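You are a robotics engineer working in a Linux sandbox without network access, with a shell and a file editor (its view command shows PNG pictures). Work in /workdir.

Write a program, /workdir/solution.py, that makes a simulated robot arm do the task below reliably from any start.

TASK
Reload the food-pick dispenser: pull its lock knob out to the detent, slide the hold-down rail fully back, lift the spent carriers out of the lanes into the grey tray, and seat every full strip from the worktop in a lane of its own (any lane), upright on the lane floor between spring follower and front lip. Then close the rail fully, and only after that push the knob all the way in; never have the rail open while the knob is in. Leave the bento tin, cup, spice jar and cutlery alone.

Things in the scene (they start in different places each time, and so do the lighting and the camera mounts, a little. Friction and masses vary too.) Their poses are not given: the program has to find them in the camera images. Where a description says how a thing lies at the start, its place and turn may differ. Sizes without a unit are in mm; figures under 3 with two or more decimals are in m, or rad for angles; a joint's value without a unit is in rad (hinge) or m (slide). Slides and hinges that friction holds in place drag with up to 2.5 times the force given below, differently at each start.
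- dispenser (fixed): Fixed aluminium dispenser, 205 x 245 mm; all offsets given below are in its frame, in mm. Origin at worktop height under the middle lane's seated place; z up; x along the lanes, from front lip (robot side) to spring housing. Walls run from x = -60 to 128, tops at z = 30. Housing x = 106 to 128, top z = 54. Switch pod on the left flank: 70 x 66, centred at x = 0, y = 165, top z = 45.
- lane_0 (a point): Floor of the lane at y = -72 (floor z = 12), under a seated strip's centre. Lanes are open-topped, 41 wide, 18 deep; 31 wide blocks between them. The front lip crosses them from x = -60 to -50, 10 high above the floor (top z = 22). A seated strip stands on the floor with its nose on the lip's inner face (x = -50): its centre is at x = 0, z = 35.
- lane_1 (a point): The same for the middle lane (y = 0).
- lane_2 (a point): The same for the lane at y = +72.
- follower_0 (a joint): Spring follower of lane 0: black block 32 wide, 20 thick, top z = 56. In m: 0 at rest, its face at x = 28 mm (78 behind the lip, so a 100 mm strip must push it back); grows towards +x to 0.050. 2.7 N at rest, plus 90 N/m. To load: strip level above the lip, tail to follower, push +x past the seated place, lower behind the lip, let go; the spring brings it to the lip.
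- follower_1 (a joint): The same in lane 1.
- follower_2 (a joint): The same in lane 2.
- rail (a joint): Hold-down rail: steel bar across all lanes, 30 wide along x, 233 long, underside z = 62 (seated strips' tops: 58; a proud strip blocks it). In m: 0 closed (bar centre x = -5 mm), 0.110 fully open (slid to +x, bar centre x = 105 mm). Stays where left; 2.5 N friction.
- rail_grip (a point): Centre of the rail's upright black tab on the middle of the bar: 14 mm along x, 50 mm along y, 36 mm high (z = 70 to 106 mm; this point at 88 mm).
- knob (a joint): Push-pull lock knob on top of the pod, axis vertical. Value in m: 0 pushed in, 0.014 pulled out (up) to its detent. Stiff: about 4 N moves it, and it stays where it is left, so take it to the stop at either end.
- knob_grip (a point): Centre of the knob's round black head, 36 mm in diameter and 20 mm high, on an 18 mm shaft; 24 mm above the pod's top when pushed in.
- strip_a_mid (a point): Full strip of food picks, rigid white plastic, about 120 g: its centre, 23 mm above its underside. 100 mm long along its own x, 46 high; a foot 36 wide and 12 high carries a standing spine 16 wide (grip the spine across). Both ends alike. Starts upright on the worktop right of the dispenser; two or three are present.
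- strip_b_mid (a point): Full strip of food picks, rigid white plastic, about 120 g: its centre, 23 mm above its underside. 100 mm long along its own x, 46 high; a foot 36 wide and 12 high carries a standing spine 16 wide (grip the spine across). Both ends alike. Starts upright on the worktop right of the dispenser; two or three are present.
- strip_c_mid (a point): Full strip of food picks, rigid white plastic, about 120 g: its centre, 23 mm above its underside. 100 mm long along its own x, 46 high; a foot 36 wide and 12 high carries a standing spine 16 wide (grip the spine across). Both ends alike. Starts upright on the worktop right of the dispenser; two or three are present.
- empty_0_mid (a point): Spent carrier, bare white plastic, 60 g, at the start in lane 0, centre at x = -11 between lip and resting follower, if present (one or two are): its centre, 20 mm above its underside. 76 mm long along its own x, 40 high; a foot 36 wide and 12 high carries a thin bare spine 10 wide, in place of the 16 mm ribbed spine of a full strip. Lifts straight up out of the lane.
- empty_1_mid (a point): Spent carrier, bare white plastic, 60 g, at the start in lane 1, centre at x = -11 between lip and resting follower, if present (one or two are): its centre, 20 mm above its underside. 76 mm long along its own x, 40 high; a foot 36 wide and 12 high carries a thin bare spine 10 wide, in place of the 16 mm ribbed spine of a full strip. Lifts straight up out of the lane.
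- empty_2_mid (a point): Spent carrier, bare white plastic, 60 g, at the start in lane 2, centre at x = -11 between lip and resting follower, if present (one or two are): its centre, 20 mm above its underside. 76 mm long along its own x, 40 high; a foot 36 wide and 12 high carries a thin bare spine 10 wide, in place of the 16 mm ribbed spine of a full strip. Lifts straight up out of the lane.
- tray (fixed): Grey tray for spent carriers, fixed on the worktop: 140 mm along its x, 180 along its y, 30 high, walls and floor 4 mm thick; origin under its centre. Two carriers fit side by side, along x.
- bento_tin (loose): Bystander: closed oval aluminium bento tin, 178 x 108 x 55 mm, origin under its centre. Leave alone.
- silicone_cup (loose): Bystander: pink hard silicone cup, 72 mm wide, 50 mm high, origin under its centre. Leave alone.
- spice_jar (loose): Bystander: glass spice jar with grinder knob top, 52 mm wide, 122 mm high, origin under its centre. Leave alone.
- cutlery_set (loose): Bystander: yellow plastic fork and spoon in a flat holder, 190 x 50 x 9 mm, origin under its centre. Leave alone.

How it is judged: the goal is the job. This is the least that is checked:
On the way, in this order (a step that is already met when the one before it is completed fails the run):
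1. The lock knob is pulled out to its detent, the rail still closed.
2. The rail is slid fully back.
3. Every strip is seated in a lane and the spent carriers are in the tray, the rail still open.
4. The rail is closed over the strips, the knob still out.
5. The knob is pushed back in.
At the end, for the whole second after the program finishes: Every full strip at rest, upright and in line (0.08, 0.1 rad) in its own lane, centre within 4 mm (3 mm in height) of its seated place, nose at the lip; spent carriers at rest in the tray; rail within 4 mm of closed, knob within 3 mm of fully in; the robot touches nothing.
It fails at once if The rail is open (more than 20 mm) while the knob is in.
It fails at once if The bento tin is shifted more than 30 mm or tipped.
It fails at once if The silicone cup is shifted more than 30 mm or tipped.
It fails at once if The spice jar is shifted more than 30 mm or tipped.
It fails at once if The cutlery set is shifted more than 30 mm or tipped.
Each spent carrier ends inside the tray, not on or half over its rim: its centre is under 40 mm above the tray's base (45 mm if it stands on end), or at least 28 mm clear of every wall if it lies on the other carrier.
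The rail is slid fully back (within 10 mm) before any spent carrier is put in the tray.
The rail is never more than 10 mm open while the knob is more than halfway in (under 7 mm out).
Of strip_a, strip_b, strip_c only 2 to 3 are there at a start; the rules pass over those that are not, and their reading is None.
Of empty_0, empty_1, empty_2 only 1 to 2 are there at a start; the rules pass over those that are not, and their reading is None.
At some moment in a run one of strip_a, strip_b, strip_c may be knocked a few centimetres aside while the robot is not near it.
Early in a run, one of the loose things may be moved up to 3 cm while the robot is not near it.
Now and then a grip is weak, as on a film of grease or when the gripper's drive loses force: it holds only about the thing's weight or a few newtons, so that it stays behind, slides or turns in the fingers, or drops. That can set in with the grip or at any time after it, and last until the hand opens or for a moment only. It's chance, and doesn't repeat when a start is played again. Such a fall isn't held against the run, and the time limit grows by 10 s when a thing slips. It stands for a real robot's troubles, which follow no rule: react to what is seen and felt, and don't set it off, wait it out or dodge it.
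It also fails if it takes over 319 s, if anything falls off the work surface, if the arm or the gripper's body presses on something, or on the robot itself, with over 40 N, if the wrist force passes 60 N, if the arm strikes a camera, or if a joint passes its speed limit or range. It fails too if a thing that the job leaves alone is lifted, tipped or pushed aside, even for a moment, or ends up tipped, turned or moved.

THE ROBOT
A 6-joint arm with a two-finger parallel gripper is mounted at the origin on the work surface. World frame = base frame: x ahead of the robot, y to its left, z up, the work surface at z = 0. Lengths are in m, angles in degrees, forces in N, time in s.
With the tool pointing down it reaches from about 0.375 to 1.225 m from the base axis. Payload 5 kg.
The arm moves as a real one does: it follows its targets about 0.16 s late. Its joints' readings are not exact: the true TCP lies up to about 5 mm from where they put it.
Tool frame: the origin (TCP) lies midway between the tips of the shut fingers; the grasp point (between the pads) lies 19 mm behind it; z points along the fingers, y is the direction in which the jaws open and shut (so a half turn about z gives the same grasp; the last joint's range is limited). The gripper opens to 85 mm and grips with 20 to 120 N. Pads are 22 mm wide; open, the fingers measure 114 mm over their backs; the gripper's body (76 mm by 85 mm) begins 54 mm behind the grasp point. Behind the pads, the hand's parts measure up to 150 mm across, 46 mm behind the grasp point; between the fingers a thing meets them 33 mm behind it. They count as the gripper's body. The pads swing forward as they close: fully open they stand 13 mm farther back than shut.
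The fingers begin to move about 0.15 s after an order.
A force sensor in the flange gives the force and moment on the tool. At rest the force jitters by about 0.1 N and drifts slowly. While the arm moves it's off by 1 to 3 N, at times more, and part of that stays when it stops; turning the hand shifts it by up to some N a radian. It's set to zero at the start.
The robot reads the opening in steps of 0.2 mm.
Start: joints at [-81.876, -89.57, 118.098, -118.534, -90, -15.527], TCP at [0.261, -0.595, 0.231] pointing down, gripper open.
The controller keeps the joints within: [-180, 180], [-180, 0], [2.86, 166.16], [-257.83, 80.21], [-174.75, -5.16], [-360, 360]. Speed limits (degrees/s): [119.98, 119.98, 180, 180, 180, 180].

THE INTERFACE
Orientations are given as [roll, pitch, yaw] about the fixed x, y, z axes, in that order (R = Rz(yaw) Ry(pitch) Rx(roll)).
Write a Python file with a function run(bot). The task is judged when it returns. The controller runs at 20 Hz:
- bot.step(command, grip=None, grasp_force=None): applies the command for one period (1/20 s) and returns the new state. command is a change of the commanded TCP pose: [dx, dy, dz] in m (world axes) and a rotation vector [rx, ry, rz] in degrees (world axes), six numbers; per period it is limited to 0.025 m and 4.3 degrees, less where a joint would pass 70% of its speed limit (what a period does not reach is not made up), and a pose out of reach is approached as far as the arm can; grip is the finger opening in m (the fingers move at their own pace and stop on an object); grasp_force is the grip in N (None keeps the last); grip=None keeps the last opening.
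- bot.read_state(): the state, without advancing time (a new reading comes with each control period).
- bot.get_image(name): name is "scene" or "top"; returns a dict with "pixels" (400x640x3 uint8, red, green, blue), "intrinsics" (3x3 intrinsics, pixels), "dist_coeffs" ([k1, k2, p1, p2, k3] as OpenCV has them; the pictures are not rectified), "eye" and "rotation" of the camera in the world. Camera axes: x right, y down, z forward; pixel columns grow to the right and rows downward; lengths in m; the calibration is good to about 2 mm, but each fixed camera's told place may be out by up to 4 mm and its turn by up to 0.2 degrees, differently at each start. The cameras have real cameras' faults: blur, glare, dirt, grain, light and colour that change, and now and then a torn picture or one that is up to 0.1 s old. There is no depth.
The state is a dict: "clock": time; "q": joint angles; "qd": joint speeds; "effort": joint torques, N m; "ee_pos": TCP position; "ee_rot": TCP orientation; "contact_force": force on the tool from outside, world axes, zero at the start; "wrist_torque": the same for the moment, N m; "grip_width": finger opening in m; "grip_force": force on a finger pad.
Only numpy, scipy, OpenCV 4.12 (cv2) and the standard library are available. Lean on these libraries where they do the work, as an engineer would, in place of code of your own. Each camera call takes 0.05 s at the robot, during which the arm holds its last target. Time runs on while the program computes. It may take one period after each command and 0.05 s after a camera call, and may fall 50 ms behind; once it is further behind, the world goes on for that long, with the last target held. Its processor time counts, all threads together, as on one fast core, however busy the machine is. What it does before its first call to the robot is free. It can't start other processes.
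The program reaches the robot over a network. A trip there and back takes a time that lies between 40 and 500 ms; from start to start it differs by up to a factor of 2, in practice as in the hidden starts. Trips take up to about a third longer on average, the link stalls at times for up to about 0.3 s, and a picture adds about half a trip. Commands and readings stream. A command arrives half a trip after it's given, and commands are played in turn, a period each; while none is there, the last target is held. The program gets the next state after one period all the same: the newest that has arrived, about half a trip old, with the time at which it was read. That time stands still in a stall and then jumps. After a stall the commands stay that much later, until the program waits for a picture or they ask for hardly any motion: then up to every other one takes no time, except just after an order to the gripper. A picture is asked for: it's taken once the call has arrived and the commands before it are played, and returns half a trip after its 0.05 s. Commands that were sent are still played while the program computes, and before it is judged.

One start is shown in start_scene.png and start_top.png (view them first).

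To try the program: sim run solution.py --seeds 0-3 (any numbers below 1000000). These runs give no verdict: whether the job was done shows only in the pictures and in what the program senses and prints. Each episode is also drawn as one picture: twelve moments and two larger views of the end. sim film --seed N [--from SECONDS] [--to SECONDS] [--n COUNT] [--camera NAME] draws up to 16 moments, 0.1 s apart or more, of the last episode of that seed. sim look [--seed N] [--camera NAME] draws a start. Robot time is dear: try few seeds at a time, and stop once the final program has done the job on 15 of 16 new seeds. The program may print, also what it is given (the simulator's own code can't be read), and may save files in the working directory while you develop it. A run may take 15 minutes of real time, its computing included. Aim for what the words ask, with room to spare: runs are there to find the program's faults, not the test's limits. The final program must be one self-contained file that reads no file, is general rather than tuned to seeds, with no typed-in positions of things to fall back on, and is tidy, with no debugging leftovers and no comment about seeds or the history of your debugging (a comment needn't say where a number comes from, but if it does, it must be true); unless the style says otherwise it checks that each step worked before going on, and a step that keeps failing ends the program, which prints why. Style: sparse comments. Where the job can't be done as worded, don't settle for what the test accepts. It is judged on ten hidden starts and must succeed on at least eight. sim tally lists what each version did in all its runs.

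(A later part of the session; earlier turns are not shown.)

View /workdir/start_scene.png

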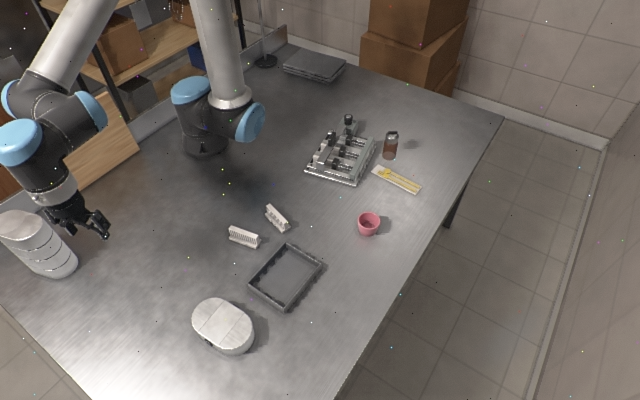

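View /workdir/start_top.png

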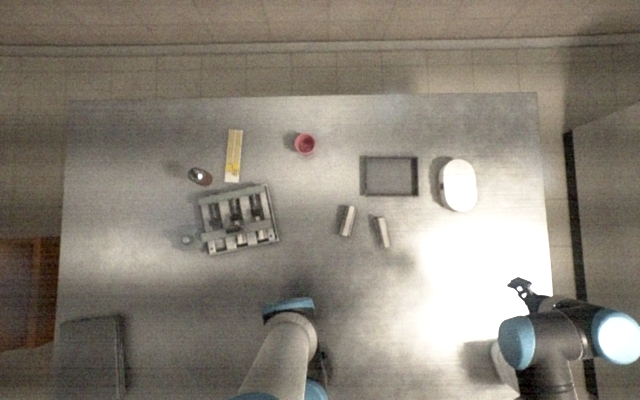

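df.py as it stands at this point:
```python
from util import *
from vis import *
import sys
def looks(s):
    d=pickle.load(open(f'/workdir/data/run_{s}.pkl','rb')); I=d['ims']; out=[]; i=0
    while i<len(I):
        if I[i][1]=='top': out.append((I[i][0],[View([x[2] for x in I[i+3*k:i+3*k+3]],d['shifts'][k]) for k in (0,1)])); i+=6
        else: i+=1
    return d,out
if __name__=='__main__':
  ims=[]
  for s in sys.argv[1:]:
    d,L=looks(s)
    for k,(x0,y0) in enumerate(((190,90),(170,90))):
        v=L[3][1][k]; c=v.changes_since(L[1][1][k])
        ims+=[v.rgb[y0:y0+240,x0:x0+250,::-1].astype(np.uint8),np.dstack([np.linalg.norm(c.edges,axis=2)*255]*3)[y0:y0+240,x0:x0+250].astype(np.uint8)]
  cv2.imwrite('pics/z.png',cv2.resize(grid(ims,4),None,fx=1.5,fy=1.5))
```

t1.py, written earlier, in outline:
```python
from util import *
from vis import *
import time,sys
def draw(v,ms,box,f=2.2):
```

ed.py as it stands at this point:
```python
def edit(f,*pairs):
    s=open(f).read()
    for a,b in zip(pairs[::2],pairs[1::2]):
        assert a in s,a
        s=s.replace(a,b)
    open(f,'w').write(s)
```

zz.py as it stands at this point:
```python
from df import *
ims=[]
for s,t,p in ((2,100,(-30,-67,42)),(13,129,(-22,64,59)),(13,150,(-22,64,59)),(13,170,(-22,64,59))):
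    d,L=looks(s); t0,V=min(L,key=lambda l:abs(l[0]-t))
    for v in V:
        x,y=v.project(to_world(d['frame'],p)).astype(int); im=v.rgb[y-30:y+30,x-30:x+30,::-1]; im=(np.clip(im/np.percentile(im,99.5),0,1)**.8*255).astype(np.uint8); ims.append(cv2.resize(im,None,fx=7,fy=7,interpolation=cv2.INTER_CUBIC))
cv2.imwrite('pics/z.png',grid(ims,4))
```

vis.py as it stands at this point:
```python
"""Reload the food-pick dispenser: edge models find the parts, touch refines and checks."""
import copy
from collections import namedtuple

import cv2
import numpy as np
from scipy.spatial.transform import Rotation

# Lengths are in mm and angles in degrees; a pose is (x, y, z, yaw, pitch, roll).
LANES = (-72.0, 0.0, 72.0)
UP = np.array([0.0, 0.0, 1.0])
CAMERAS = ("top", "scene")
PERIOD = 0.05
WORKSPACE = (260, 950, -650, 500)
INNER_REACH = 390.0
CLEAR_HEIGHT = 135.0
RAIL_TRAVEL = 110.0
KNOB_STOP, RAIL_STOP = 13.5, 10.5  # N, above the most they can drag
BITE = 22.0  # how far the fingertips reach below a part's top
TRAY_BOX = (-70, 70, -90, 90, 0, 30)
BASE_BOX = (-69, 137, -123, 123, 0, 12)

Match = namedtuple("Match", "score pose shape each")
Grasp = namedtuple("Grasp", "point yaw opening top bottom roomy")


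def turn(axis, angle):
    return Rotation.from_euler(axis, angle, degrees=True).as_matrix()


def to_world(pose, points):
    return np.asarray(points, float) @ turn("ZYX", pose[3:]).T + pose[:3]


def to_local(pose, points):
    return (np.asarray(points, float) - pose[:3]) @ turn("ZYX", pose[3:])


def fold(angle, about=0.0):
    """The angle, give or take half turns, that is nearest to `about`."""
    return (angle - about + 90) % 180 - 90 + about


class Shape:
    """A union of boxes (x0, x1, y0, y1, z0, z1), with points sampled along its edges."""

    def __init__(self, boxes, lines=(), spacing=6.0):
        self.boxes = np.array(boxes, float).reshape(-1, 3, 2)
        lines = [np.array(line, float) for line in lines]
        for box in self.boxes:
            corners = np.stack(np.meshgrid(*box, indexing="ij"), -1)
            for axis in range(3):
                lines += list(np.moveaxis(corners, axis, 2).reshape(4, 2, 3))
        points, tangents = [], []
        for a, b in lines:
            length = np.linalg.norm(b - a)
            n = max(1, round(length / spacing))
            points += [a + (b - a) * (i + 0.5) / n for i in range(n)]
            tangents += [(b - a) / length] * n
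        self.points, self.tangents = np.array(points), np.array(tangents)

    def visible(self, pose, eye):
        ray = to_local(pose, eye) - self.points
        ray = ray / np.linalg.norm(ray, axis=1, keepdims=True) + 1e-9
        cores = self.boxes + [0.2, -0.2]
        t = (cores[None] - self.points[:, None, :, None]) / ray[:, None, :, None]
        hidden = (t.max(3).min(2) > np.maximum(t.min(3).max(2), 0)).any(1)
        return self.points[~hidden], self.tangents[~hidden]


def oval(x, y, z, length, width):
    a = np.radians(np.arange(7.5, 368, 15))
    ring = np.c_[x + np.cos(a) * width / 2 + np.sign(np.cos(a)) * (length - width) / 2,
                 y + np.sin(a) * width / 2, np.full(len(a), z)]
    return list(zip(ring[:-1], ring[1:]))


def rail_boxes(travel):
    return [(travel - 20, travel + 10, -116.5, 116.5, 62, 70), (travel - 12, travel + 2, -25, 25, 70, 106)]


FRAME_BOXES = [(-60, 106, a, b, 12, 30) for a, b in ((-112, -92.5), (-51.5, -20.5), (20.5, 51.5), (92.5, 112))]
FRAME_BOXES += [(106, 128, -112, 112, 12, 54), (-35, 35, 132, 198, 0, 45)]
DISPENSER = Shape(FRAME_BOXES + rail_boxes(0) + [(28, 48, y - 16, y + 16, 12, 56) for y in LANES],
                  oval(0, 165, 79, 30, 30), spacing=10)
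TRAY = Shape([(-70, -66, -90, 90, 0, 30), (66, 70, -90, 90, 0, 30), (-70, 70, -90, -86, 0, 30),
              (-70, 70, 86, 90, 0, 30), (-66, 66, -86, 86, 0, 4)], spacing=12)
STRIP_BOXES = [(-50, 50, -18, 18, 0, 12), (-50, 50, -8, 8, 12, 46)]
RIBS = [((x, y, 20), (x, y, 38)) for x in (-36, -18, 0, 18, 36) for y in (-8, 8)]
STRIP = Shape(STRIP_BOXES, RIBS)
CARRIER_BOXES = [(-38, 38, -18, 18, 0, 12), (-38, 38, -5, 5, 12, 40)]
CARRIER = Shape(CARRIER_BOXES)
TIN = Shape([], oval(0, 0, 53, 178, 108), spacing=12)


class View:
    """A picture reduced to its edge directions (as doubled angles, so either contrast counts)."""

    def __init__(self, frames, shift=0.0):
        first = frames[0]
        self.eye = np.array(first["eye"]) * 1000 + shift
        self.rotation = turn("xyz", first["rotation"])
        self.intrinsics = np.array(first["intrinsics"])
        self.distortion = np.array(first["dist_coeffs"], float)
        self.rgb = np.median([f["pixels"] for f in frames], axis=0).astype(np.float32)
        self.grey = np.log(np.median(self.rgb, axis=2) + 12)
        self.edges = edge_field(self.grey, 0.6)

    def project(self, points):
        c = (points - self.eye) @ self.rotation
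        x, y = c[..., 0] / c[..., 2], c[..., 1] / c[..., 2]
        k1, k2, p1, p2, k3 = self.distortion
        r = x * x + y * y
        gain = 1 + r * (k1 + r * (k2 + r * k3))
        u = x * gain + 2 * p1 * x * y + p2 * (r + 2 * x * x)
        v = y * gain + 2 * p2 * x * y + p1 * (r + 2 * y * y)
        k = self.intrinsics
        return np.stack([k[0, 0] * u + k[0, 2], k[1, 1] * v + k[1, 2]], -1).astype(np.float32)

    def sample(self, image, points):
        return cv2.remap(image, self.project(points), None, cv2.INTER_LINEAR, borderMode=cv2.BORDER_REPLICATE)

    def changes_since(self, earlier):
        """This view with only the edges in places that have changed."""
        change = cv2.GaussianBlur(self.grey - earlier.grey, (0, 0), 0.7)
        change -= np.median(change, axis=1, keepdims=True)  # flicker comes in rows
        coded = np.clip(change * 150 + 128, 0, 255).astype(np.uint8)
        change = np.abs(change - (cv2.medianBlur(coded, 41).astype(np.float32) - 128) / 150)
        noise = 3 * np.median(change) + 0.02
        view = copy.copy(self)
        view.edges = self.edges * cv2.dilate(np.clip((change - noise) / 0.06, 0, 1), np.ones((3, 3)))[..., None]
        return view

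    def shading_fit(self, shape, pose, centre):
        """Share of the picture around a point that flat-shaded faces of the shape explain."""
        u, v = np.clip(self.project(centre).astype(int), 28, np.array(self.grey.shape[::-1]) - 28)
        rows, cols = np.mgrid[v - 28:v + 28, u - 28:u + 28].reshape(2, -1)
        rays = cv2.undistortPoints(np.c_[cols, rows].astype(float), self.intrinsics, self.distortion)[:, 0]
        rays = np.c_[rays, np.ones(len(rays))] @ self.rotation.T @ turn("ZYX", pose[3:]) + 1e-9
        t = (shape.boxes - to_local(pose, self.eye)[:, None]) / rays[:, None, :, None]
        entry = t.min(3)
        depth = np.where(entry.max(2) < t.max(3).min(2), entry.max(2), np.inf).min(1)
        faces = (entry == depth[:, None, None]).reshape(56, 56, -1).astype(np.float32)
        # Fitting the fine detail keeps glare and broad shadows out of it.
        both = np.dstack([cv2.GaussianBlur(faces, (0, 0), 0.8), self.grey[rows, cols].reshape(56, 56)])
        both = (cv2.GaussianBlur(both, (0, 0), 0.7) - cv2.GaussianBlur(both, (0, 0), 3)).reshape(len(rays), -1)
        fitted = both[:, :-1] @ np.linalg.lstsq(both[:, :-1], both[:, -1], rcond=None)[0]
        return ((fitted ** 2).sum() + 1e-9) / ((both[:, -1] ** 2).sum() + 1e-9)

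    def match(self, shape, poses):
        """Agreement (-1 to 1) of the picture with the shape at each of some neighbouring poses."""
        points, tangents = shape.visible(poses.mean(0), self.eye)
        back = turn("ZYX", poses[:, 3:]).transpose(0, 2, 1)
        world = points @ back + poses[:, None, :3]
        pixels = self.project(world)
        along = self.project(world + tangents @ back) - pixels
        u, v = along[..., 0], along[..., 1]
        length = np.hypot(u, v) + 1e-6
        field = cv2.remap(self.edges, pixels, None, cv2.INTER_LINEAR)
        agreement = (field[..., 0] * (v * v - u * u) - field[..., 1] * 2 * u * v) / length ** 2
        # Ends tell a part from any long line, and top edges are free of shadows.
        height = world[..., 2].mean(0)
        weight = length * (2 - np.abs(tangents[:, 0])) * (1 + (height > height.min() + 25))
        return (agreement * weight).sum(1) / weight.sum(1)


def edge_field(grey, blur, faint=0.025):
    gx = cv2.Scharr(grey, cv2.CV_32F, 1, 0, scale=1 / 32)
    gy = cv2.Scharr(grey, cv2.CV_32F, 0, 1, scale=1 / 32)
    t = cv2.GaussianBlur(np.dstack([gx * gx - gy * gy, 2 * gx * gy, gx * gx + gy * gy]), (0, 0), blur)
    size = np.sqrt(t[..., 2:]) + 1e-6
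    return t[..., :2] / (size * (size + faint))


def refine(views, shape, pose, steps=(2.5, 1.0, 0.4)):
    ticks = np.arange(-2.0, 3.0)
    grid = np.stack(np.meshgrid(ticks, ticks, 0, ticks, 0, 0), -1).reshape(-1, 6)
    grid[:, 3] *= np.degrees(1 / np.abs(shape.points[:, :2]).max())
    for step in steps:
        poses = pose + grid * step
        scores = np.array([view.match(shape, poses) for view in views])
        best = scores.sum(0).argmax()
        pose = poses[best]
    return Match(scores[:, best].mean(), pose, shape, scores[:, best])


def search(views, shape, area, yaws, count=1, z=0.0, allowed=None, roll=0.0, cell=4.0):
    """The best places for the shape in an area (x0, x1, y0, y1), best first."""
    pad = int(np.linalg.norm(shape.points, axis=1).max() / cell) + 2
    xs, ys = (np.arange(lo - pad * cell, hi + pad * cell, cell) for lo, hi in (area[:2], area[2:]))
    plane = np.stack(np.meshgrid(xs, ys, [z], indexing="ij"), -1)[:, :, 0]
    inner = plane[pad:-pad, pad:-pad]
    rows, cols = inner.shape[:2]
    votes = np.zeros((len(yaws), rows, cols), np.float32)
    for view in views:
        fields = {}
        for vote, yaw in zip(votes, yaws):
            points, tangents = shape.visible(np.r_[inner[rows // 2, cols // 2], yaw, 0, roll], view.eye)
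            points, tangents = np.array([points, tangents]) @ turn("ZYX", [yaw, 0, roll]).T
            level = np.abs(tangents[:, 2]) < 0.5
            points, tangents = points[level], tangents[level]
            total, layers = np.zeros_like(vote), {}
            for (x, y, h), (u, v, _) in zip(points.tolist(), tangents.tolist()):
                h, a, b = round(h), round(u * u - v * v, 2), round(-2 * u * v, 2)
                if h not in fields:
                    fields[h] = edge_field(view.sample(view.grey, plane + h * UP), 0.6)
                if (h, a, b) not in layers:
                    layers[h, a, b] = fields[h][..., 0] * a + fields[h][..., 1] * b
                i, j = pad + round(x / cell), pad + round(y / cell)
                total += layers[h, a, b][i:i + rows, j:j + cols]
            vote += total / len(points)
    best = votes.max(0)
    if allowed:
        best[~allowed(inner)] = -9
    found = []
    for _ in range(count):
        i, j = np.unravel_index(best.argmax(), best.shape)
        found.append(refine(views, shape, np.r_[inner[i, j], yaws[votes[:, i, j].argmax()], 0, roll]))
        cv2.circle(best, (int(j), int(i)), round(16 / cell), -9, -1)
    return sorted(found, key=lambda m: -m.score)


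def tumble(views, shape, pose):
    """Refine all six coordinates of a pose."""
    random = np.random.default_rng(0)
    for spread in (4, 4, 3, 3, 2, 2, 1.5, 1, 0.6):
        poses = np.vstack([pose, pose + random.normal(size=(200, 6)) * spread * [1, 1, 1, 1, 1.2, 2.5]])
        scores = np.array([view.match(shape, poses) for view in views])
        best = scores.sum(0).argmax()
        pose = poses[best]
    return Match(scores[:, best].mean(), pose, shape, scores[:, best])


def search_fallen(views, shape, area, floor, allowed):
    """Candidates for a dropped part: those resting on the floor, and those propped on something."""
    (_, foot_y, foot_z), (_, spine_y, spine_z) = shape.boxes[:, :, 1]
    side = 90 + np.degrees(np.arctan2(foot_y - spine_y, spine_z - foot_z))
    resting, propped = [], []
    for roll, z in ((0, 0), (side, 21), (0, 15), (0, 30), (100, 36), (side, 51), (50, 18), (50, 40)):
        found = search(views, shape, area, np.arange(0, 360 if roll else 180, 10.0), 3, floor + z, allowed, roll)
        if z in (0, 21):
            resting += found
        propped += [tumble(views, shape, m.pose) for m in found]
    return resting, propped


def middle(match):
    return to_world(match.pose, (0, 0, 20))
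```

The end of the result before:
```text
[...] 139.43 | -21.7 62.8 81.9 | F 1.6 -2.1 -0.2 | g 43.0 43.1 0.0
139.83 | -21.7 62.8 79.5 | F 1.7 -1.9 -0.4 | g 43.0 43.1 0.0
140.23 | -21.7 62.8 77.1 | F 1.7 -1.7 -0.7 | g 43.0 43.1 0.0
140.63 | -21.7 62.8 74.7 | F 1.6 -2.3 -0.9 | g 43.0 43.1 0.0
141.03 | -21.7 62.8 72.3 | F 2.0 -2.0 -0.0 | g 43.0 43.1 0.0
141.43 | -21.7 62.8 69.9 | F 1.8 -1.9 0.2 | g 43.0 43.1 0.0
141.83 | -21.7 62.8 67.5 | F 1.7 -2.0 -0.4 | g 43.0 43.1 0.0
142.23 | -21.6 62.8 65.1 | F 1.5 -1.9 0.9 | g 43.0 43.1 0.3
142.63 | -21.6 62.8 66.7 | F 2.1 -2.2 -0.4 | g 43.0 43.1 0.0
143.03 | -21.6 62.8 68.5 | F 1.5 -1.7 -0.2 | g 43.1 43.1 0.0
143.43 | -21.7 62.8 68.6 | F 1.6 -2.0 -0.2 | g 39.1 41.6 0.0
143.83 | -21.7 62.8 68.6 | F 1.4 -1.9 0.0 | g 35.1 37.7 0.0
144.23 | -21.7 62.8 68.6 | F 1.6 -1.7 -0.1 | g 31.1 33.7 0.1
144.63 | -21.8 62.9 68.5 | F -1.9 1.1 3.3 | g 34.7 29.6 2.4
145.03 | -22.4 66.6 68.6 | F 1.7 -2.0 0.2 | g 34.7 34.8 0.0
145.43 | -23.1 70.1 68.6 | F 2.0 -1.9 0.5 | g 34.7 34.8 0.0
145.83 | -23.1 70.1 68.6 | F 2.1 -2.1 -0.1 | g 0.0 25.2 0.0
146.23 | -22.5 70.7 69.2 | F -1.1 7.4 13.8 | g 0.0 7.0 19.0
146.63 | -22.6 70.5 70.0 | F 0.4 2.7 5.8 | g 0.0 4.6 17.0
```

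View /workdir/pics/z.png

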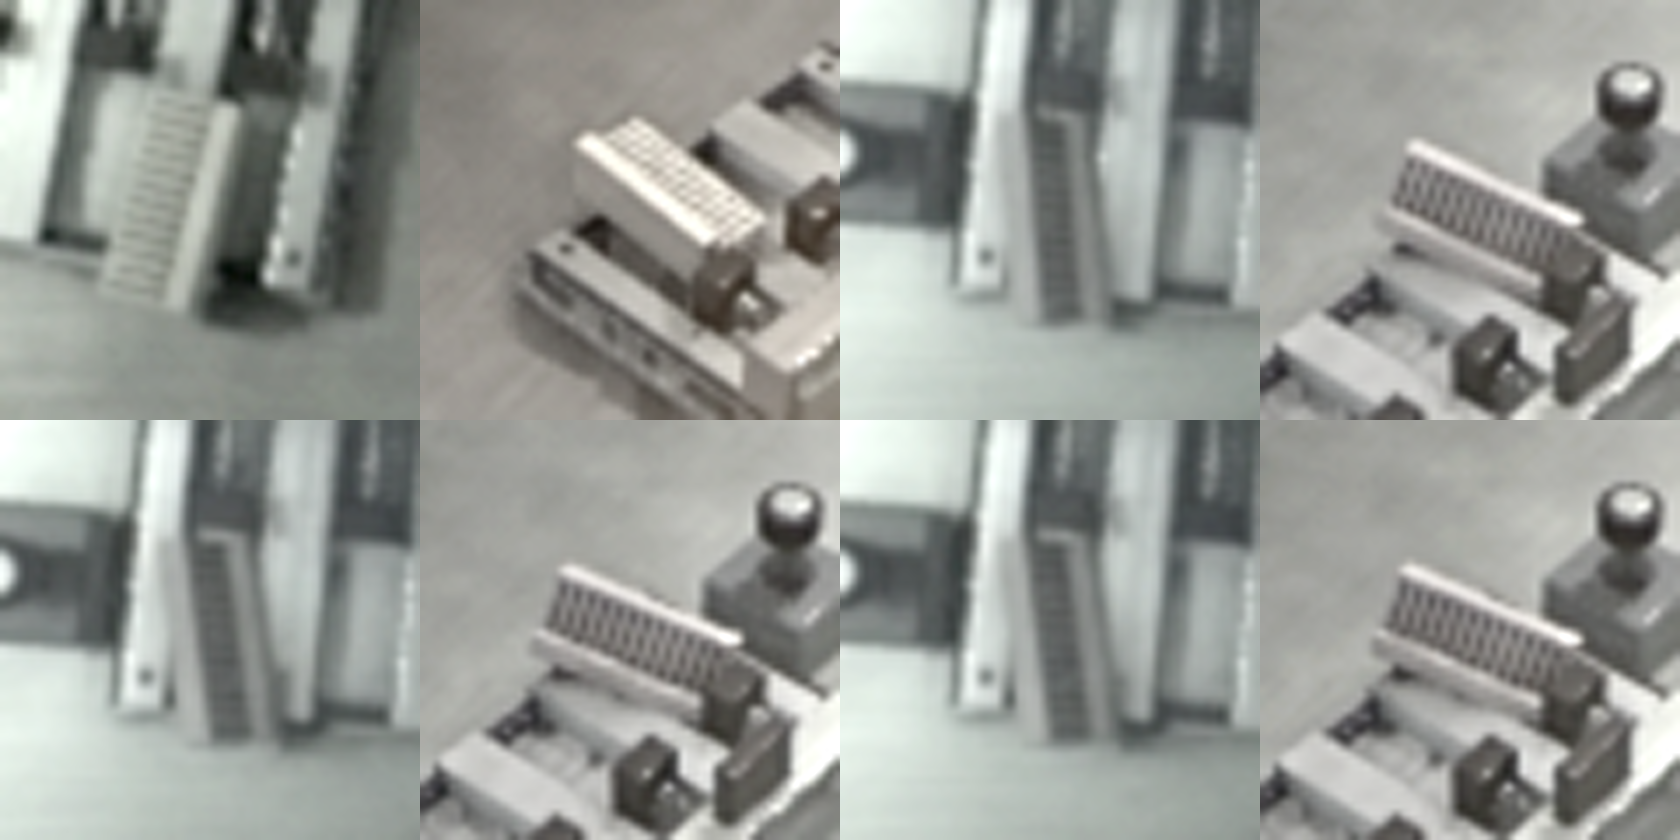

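```bash
cd /workdir; for s in 2 13 4 12 0 21; do cp data/run_$s.pkl data/run_k$s.pkl; done; cat > t7.py <<'E'
from df import *
from t1 import draw
import vis,time
np.set_printoptions(precision=2,suppress=True,linewidth=200)
RB=Shape(STRIP_BOXES,[((x,y,16),(x,y,42)) for x in range(-40,41,8) for y in (-8,8)])
def tumble2(views,shape,pose,rng):
    for spread in (5,4,4,3,3,2,2,1,1):
        poses=np.vstack([pose,pose+rng.normal(size=(120,6))*spread*[1,1,1,1,1.2,2.5]])
        poses[:,:3]-=(turn('ZYX',poses[:,3:])-turn('ZYX',pose[3:]))@(0,0,20)
        sc=np.array([v.match(shape,poses) for v in views]); b=sc.sum(0).argmax(); pose=poses[b]
    return Match(sc[:,b].mean(),pose,shape,sc[:,b])
ims=[]
for s,t,p,yaw in ((2,100,(-30,-67,42),351),(13,129,(-22,64,59),6),(4,91,(-27,-2,49),15),(12,143,(-102,-5,33),-6),(21,20,(71,-479,15),250)):
    d,L=looks(f'k{s}'); i=np.argmin([abs(l[0]-t+2) for l in L]); V=[n.changes_since(o) for n,o in zip(L[i][1],L[i-1][1])]; c=to_world(d['frame'],p)
    rng=np.random.default_rng(0); M=[]; t0=time.process_time()
    for roll in range(-120,121,20):
      for k in range(2):
        a=(yaw,0,roll); M.append(tumble2(V,RB,np.r_[c-turn('ZYX',a)@(0,0,20),a],rng))
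    M.sort(key=lambda m:-m.score); print(s,time.process_time()-t0)
    for m in M[:6]: print('   ',to_local(d['frame'],middle(m)).round(),m.pose[3:].round(),m.each,round(m.score,2),np.array([v.shading_fit(RB,m.pose,c) for v in V]))
    for v in V:
        x,y=v.project(c).astype(int); ims.append(draw(v,M[:1],(x-28,x+28,y-24,y+24),7))
g=grid(ims,4); r=(g==[0,0,255]).all(2); g[cv2.dilate(r.astype(np.uint8),np.ones((2,2)))>0]=(0,0,255)
cv2.imwrite('pics/z.png',g)
E
OMP_NUM_THREADS=1 python3 t7.py
```

View /workdir/pics/z.png

```text
2 0.854234829
    [-22. -63.  30.] [322. -33.  33.] [0.46 0.55] 0.5 [0.03 0.03]
    [-19. -65.  34.] [324. -34.  32.] [0.46 0.54] 0.5 [0.03 0.04]
    [-29. -76.  34.] [ 359.    2. -157.] [0.61 0.35] 0.48 [0.06 0.08]
    [-28. -76.  38.] [ 360.    4. -151.] [0.61 0.33] 0.47 [0.05 0.07]
    [-29. -75.  33.] [ 359.    2. -157.] [0.61 0.32] 0.47 [0.06 0.07]
    [-29. -75.  33.] [ 358.    4. -156.] [0.6  0.33] 0.47 [0.06 0.09]
13 0.8855081899999999
    [-27.  66.  38.] [   3.    7. -155.] [0.6  0.41] 0.51 [0.06 0.03]
    [-25.  64.  42.] [   2.    5. -162.] [0.62 0.37] 0.49 [0.07 0.08]
    [-25.  63.  48.] [   2.    4. -160.] [0.62 0.35] 0.49 [0.07 0.04]
    [-21.  63.  46.] [   1.   -1. -166.] [0.57 0.34] 0.46 [0.06 0.06]
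    [-21.  62.  44.] [   1.   -2. -169.] [0.58 0.32] 0.45 [0.07 0.09]
    [-20.  65.  52.] [  -3.   -7. -152.] [0.54 0.32] 0.43 [0.04 0.03]
4 0.9567426960000005
    [-25.   2.  33.] [   5.   -1. -163.] [0.53 0.44] 0.48 [0.01 0.07]
    [-26.   1.  33.] [   8.    3. -164.] [0.52 0.45] 0.48 [0.01 0.07]
    [-28.  -0.  35.] [  11.    7. -163.] [0.47 0.49] 0.48 [0.01 0.06]
    [-29.   0.  36.] [  10.    9. -164.] [0.47 0.44] 0.46 [0.01 0.06]
    [-20.  -7.  64.] [13. 16. 11.] [0.4  0.34] 0.37 [0.02 0.08]
    [-27.  -1.  53.] [21. 17.  8.] [0.39 0.34] 0.37 [0.01 0.1 ]
12 0.9613714309999999
    [-104.   -3.   20.] [  -1.    6. -155.] [0.56 0.31] 0.44 [0.16 0.06]
    [-102.   -3.   31.] [ -7. -12.   5.] [0.53 0.31] 0.42 [0.22 0.2 ]
    [-101.   -3.   32.] [ -7. -11.   6.] [0.53 0.3 ] 0.42 [0.22 0.2 ]
    [-102.   -3.   31.] [ -7. -13.   6.] [0.54 0.29] 0.42 [0.22 0.21]
    [-101.   -3.   32.] [ -7. -13.   6.] [0.53 0.3 ] 0.42 [0.21 0.21]
    [-102.   -3.   31.] [ -6. -12.   4.] [0.51 0.32] 0.41 [0.22 0.2 ]
21 0.9262380960000005
    [  73. -478.    6.] [250.   0. 135.] [0.41 0.61] 0.51 [0.42 0.28]
    [  65. -477.    8.] [ 248.    0. -163.] [0.66 0.33] 0.49 [0.02 0.43]
    [  65. -477.    8.] [ 249.    0. -162.] [0.65 0.33] 0.49 [0.02 0.44]
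    [  65. -477.    8.] [ 248.    1. -162.] [0.65 0.33] 0.49 [0.01 0.45]
    [  66. -477.   10.] [ 249.    1. -163.] [0.65 0.33] 0.49 [0.07 0.44]
    [  73. -478.    8.] [249.   0. 130.] [0.28 0.62] 0.45 [0.37 0.24]
```

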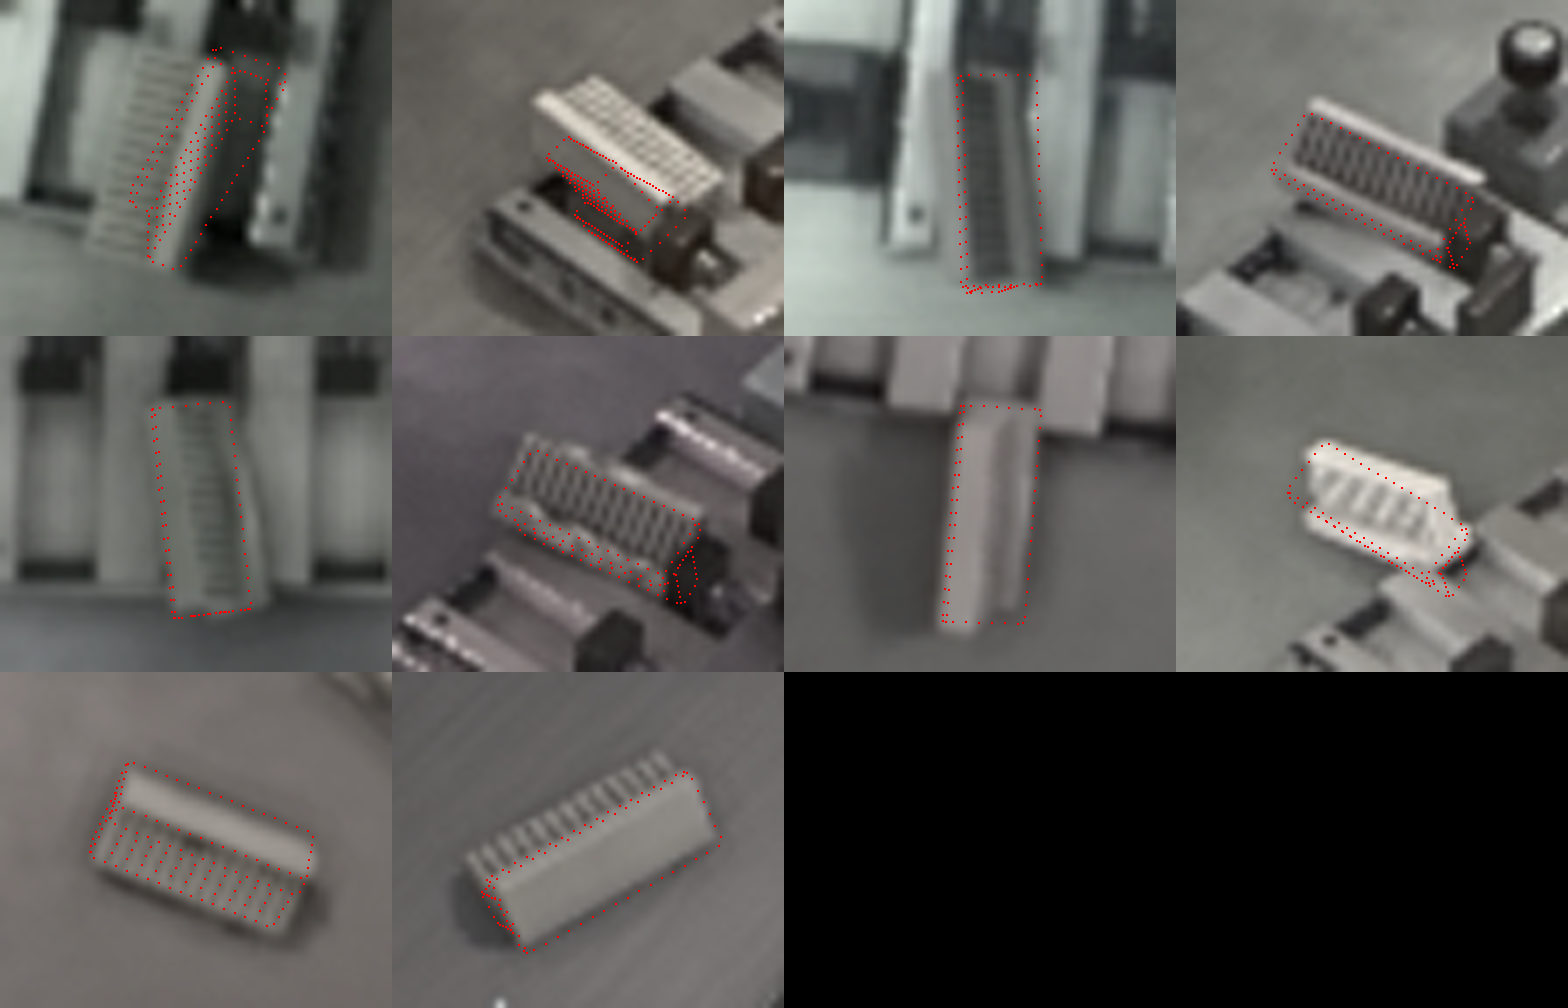

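```bash
cd /workdir; python3 - <<'E'
from ed import edit
def between(f,a,b):
    s=open(f).read(); i=s.index(a); return s[i:s.index(b,i)]
edit('vis.py',between('vis.py','    def match(','\n\ndef edge_field'),'''    def agreement(self, shape, poses):
        """For neighbouring poses, each visible edge point's agreement (-1 to 1), length in pixels, place and tangent."""
        points, tangents = shape.visible(poses.mean(0), self.eye)
        back = turn("ZYX", poses[:, 3:]).transpose(0, 2, 1)
        world = points @ back + poses[:, None, :3]
        pixels = self.project(world)
        along = self.project(world + tangents @ back) - pixels
        u, v = along[..., 0], along[..., 1]
        length = np.hypot(u, v) + 1e-6
        field = cv2.remap(self.edges, pixels, None, cv2.INTER_LINEAR)
        return (field[..., 0] * (v * v - u * u) - field[..., 1] * 2 * u * v) / length ** 2, length, world, tangents

    def match(self, shape, poses):
        agreement, length, world, tangents = self.agreement(shape, poses)
        # Ends tell a part from any long line, and top edges are free of shadows.
        height = world[..., 2].mean(0)
        weight = length * (2 - np.abs(tangents[:, 0])) * (1 + (height > height.min() + 25))
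        return (agreement * weight).sum(1) / weight.sum(1)

    def evidence(self, shape, poses):
        """Like match, but growing with the amount of distinct edge, to compare different ways up."""
        agreement, length, world, _ = self.agreement(shape, poses)
        pixels = self.project(world.mean(0))
        crowding = np.exp(-cdist(pixels, pixels, "sqeuclidean") / 4) @ length.mean(0)
        weight = length / np.maximum(crowding, 0.5)
        return (agreement * weight).sum(1) / np.sqrt(weight.sum(1) * 50)
''',"from scipy.spatial.t","from scipy.spatial.distance import cdist\nfrom scipy.spatial.t")
E
sed -i 's/v.match(shape,poses)/v.evidence(shape,poses)/' t7.py; OMP_NUM_THREADS=1 python3 t7.py
```

View /workdir/pics/z.png

```text
2 0.927314337
    [-28. -76.  43.] [354.  11.  22.] [0.5  0.32] 0.41 [0.17 0.14]
    [-27. -76.  42.] [354.  11.  22.] [0.49 0.33] 0.41 [0.16 0.14]
    [-27. -76.  42.] [354.  11.  22.] [0.49 0.33] 0.41 [0.15 0.14]
    [-27. -76.  44.] [354.  10.  22.] [0.49 0.33] 0.41 [0.15 0.14]
    [-27. -76.  42.] [354.  10.  22.] [0.49 0.33] 0.41 [0.16 0.14]
    [-27. -76.  42.] [354.   9.  21.] [0.49 0.33] 0.41 [0.14 0.15]
13 0.85578507
    [-21.  64.  59.] [ 7. 12.  5.] [0.53 0.39] 0.46 [0.09 0.06]
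    [-22.  64.  58.] [ 6. 12.  5.] [0.53 0.39] 0.46 [0.09 0.06]
    [-23.  63.  61.] [ 7. 12.  7.] [0.54 0.38] 0.46 [0.09 0.06]
    [-22.  63.  60.] [ 6. 13.  5.] [0.53 0.39] 0.46 [0.09 0.06]
    [-22.  63.  60.] [ 8. 15.  6.] [0.52 0.4 ] 0.46 [0.09 0.06]
    [-22.  63.  59.] [ 8. 14.  6.] [0.53 0.39] 0.46 [0.1  0.06]
4 0.8857847419999998
    [-28.   1.  48.] [14. 13. -6.] [0.37 0.4 ] 0.38 [0.03 0.09]
    [-27.   1.  48.] [14. 13. -5.] [0.36 0.4 ] 0.38 [0.03 0.1 ]
    [-27.   2.  48.] [13. 12. -5.] [0.36 0.4 ] 0.38 [0.03 0.1 ]
    [-27.   1.  49.] [14. 14. -3.] [0.36 0.4 ] 0.38 [0.03 0.1 ]
    [-28.   1.  48.] [14. 14. -5.] [0.36 0.4 ] 0.38 [0.03 0.09]
    [-28.   2.  48.] [15. 14. -4.] [0.36 0.4 ] 0.38 [0.02 0.09]
12 0.8333362399999995
    [-101.   -3.   33.] [ -7. -13.   3.] [0.5  0.37] 0.43 [0.22 0.22]
    [-101.   -4.   34.] [ -7. -13.   4.] [0.5  0.37] 0.43 [0.22 0.23]
    [-101.   -4.   33.] [ -8. -14.   3.] [0.51 0.36] 0.43 [0.23 0.23]
    [-101.   -3.   32.] [ -7. -14.   2.] [0.5  0.37] 0.43 [0.23 0.22]
    [-101.   -3.   33.] [ -7. -14.   4.] [0.5  0.36] 0.43 [0.22 0.22]
    [-101.   -4.   33.] [ -8. -14.   3.] [0.51 0.36] 0.43 [0.23 0.23]
21 0.890109002
    [  71. -479.    6.] [250.  -1. 129.] [0.4  0.43] 0.41 [0.5 0.3]
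    [  73. -479.   18.] [250.   0. 106.] [0.36 0.44] 0.4 [0.55 0.47]
    [  84. -481.   15.] [250.   0.   1.] [0.46 0.35] 0.4 [0.4  0.43]
    [  73. -479.   19.] [251.   0. 108.] [0.36 0.45] 0.4 [0.53 0.48]
    [  85. -481.   15.] [250.   1.   1.] [0.45 0.34] 0.4 [0.39 0.44]
    [  73. -479.   20.] [250.   2. 107.] [0.35 0.44] 0.4 [0.55 0.49]
```

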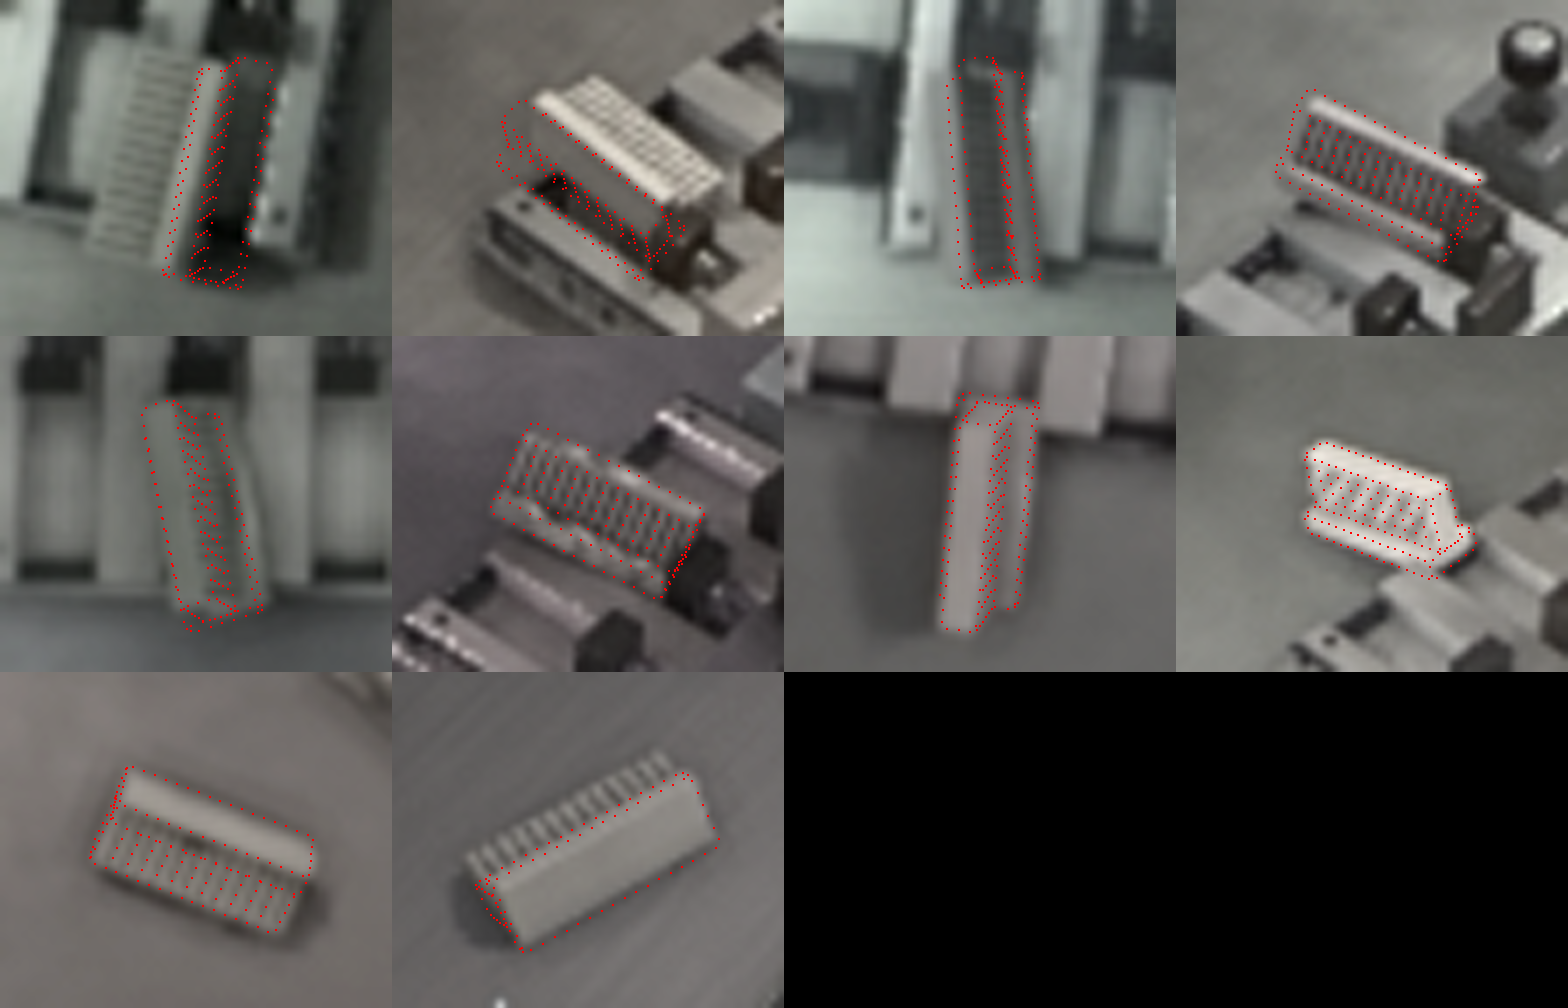

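```bash
cd /workdir; python3 - <<'E'
from ed import edit
def between(f,a,b):
    s=open(f).read(); i=s.index(a); return s[i:s.index(b,i)]
edit('vis.py',between('vis.py','    def visible(','\n\ndef oval'),'''    def in_sight(self, points, eye):
        ray = eye - points
        ray = ray / np.linalg.norm(ray, axis=1, keepdims=True) + 1e-9
        cores = self.boxes + [0.2, -0.2]
        t = (cores[None] - points[:, None, :, None]) / ray[:, None, :, None]
        return ~(t.max(3).min(2) > np.maximum(t.min(3).max(2), 0)).any(1)

    def visible(self, pose, eye):
        seen = self.in_sight(self.points, to_local(pose, eye))
        return self.points[seen], self.tangents[seen]

    @cached_property
    def patches(self):
        """Rows of (centre, normal times area, face number) that tile the boxes."""
        rows = []
        for face, (box, axis, side) in enumerate(product(self.boxes, range(3), (0, 1))):
            size = box[:, 1] - box[:, 0]
            counts = np.ceil(size / (8, 4, 4)).astype(int)
            ticks = [lo + (np.arange(n) + 0.5) * s / n for lo, s, n in zip(box[:, 0], size, counts)]
            ticks[axis] = [box[axis, side]]
            normal = np.eye(3)[axis] * (2 * side - 1) * np.prod(np.delete(size / counts, axis))
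            rows += [(*centre, *normal, face) for centre in product(*ticks)]
        return np.array(rows)
''',"from collections import namedtuple\n","from collections import namedtuple\nfrom functools import cached_property\nfrom itertools import product\n",
"        view = copy.copy(self)\n","        view = copy.copy(self)\n        view.tones = np.dstack([cv2.GaussianBlur(self.grey, (0, 0), 0.9), change]).astype(np.float32)\n",
"    def evidence(",'''    def cover(self, shape, poses):
        """How much better evenly shaded faces explain the picture than the earlier one does."""
        eye = to_local(poses.mean(0), self.eye)
        centres, normals, faces = np.split(shape.patches, [3, 6], axis=1)
        area = normals @ eye / np.linalg.norm(eye)
        seen = (area > 0) & shape.in_sight(centres, eye)
        world = centres[seen] @ turn("ZYX", poses[:, 3:]).transpose(0, 2, 1) + poses[:, None, :3]
        tone, change = np.moveaxis(self.sample(self.tones, world), -1, 0)
        members = (faces[seen] == np.unique(faces[seen])).astype(np.float32)
        uneven = np.abs(tone - (tone @ members / members.sum(0)) @ members.T)
        return (np.minimum(change / CAP, 1) - np.minimum(uneven / CAP, 1)) @ area[seen] / 4500

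    def evidence(''')
E
sed -i 's/v.evidence(shape,poses)/v.evidence(shape,poses)+W*v.cover(shape,poses)/; s/^ims=\[\]/ims=[]; vis.CAP=float(sys.argv[1]); W=float(sys.argv[2])/; s/c-turn/c+rng.normal(size=3)*[3,10,6]-turn/; s/range(2)/range(4)/; s/M\[:6\]/M[:3]/' t7.py; OMP_NUM_THREADS=1 python3 t7.py .25 1;  OMP_NUM_THREADS=1 python3 t7.py .12 1
```

View /workdir/pics/z.png

```text
2 3.5046363279999997
    [-29. -49.  43.] [346.   2. -96.] [0.98 0.75] 0.87 [0.1  0.17]
    [-29. -49.  43.] [347.   1. -94.] [0.98 0.74] 0.86 [0.1  0.18]
    [-29. -48.  42.] [347.   2. -95.] [0.99 0.73] 0.86 [0.1  0.18]
13 3.8371831949999997
    [-22.  61.  62.] [ 7. 11.  2.] [1.15 0.83] 0.99 [0.11 0.07]
    [-22.  61.  62.] [ 6. 10.  3.] [1.15 0.81] 0.98 [0.11 0.07]
    [-22.  62.  63.] [5. 9. 5.] [1.16 0.8 ] 0.98 [0.09 0.07]
4 3.880099862
    [-28.   4.  48.] [11.  9. -2.] [0.81 0.78] 0.8 [0.02 0.11]
    [-28.   4.  47.] [12.  8. -1.] [0.81 0.78] 0.79 [0.02 0.11]
    [-27.   4.  48.] [10.  8. -1.] [0.81 0.77] 0.79 [0.03 0.11]
12 3.7637507470000013
    [-101.   -4.   32.] [ -8. -14.   3.] [0.97 1.13] 1.05 [0.23 0.22]
    [-101.   -4.   33.] [ -9. -16.   4.] [0.98 1.11] 1.04 [0.23 0.23]
    [-101.   -4.   33.] [ -8. -16.   4.] [0.98 1.11] 1.04 [0.22 0.22]
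21 3.9856715829999985
    [  84. -481.   14.] [250.   0.   1.] [1.08 0.76] 0.92 [0.39 0.44]
    [  83. -481.   13.] [249.   2.   0.] [1.04 0.78] 0.91 [0.4  0.47]
    [  73. -479.   20.] [250.   0. 105.] [0.97 0.78] 0.88 [0.56 0.48]
2 4.041308035999999
    [-29. -48.  41.] [346.   1. -95.] [0.91 0.75] 0.83 [0.09 0.18]
    [-29. -48.  41.] [346.  -0. -97.] [0.92 0.75] 0.83 [0.09 0.15]
    [-29. -48.  42.] [346.   2. -97.] [0.93 0.73] 0.83 [0.09 0.17]
13 4.030302851999999
    [-21.  61.  58.] [ 8. 16.  3.] [1.02 0.73] 0.87 [0.11 0.05]
    [-21.  61.  58.] [ 7. 14.  1.] [1.01 0.73] 0.87 [0.11 0.06]
    [-20.  61.  58.] [ 7. 12.  2.] [1.02 0.72] 0.87 [0.11 0.06]
4 4.307512844
    [-28.   6.  47.] [10.  9.  2.] [0.84 0.77] 0.81 [0.02 0.11]
    [-28.   5.  48.] [12.  9.  1.] [0.83 0.78] 0.81 [0.03 0.11]
    [-28.   5.  48.] [11.  8.  0.] [0.82 0.77] 0.8 [0.02 0.11]
12 3.920653928
    [-101.   -3.   30.] [ -9. -15.   6.] [0.94 0.98] 0.96 [0.22 0.2 ]
    [-101.   -4.   30.] [ -9. -15.   5.] [0.93 0.98] 0.96 [0.22 0.19]
    [-101.   -4.   31.] [ -9. -15.   4.] [0.92 0.98] 0.95 [0.22 0.21]
21 3.7673109579999995
    [  82. -482.   29.] [249.   1.   4.] [0.91 0.9 ] 0.9 [0.38 0.52]
    [  84. -481.   30.] [249.   1.   6.] [0.91 0.89] 0.9 [0.39 0.49]
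    [  74. -479.   19.] [250.   2. 105.] [0.94 0.85] 0.89 [0.56 0.44]
```

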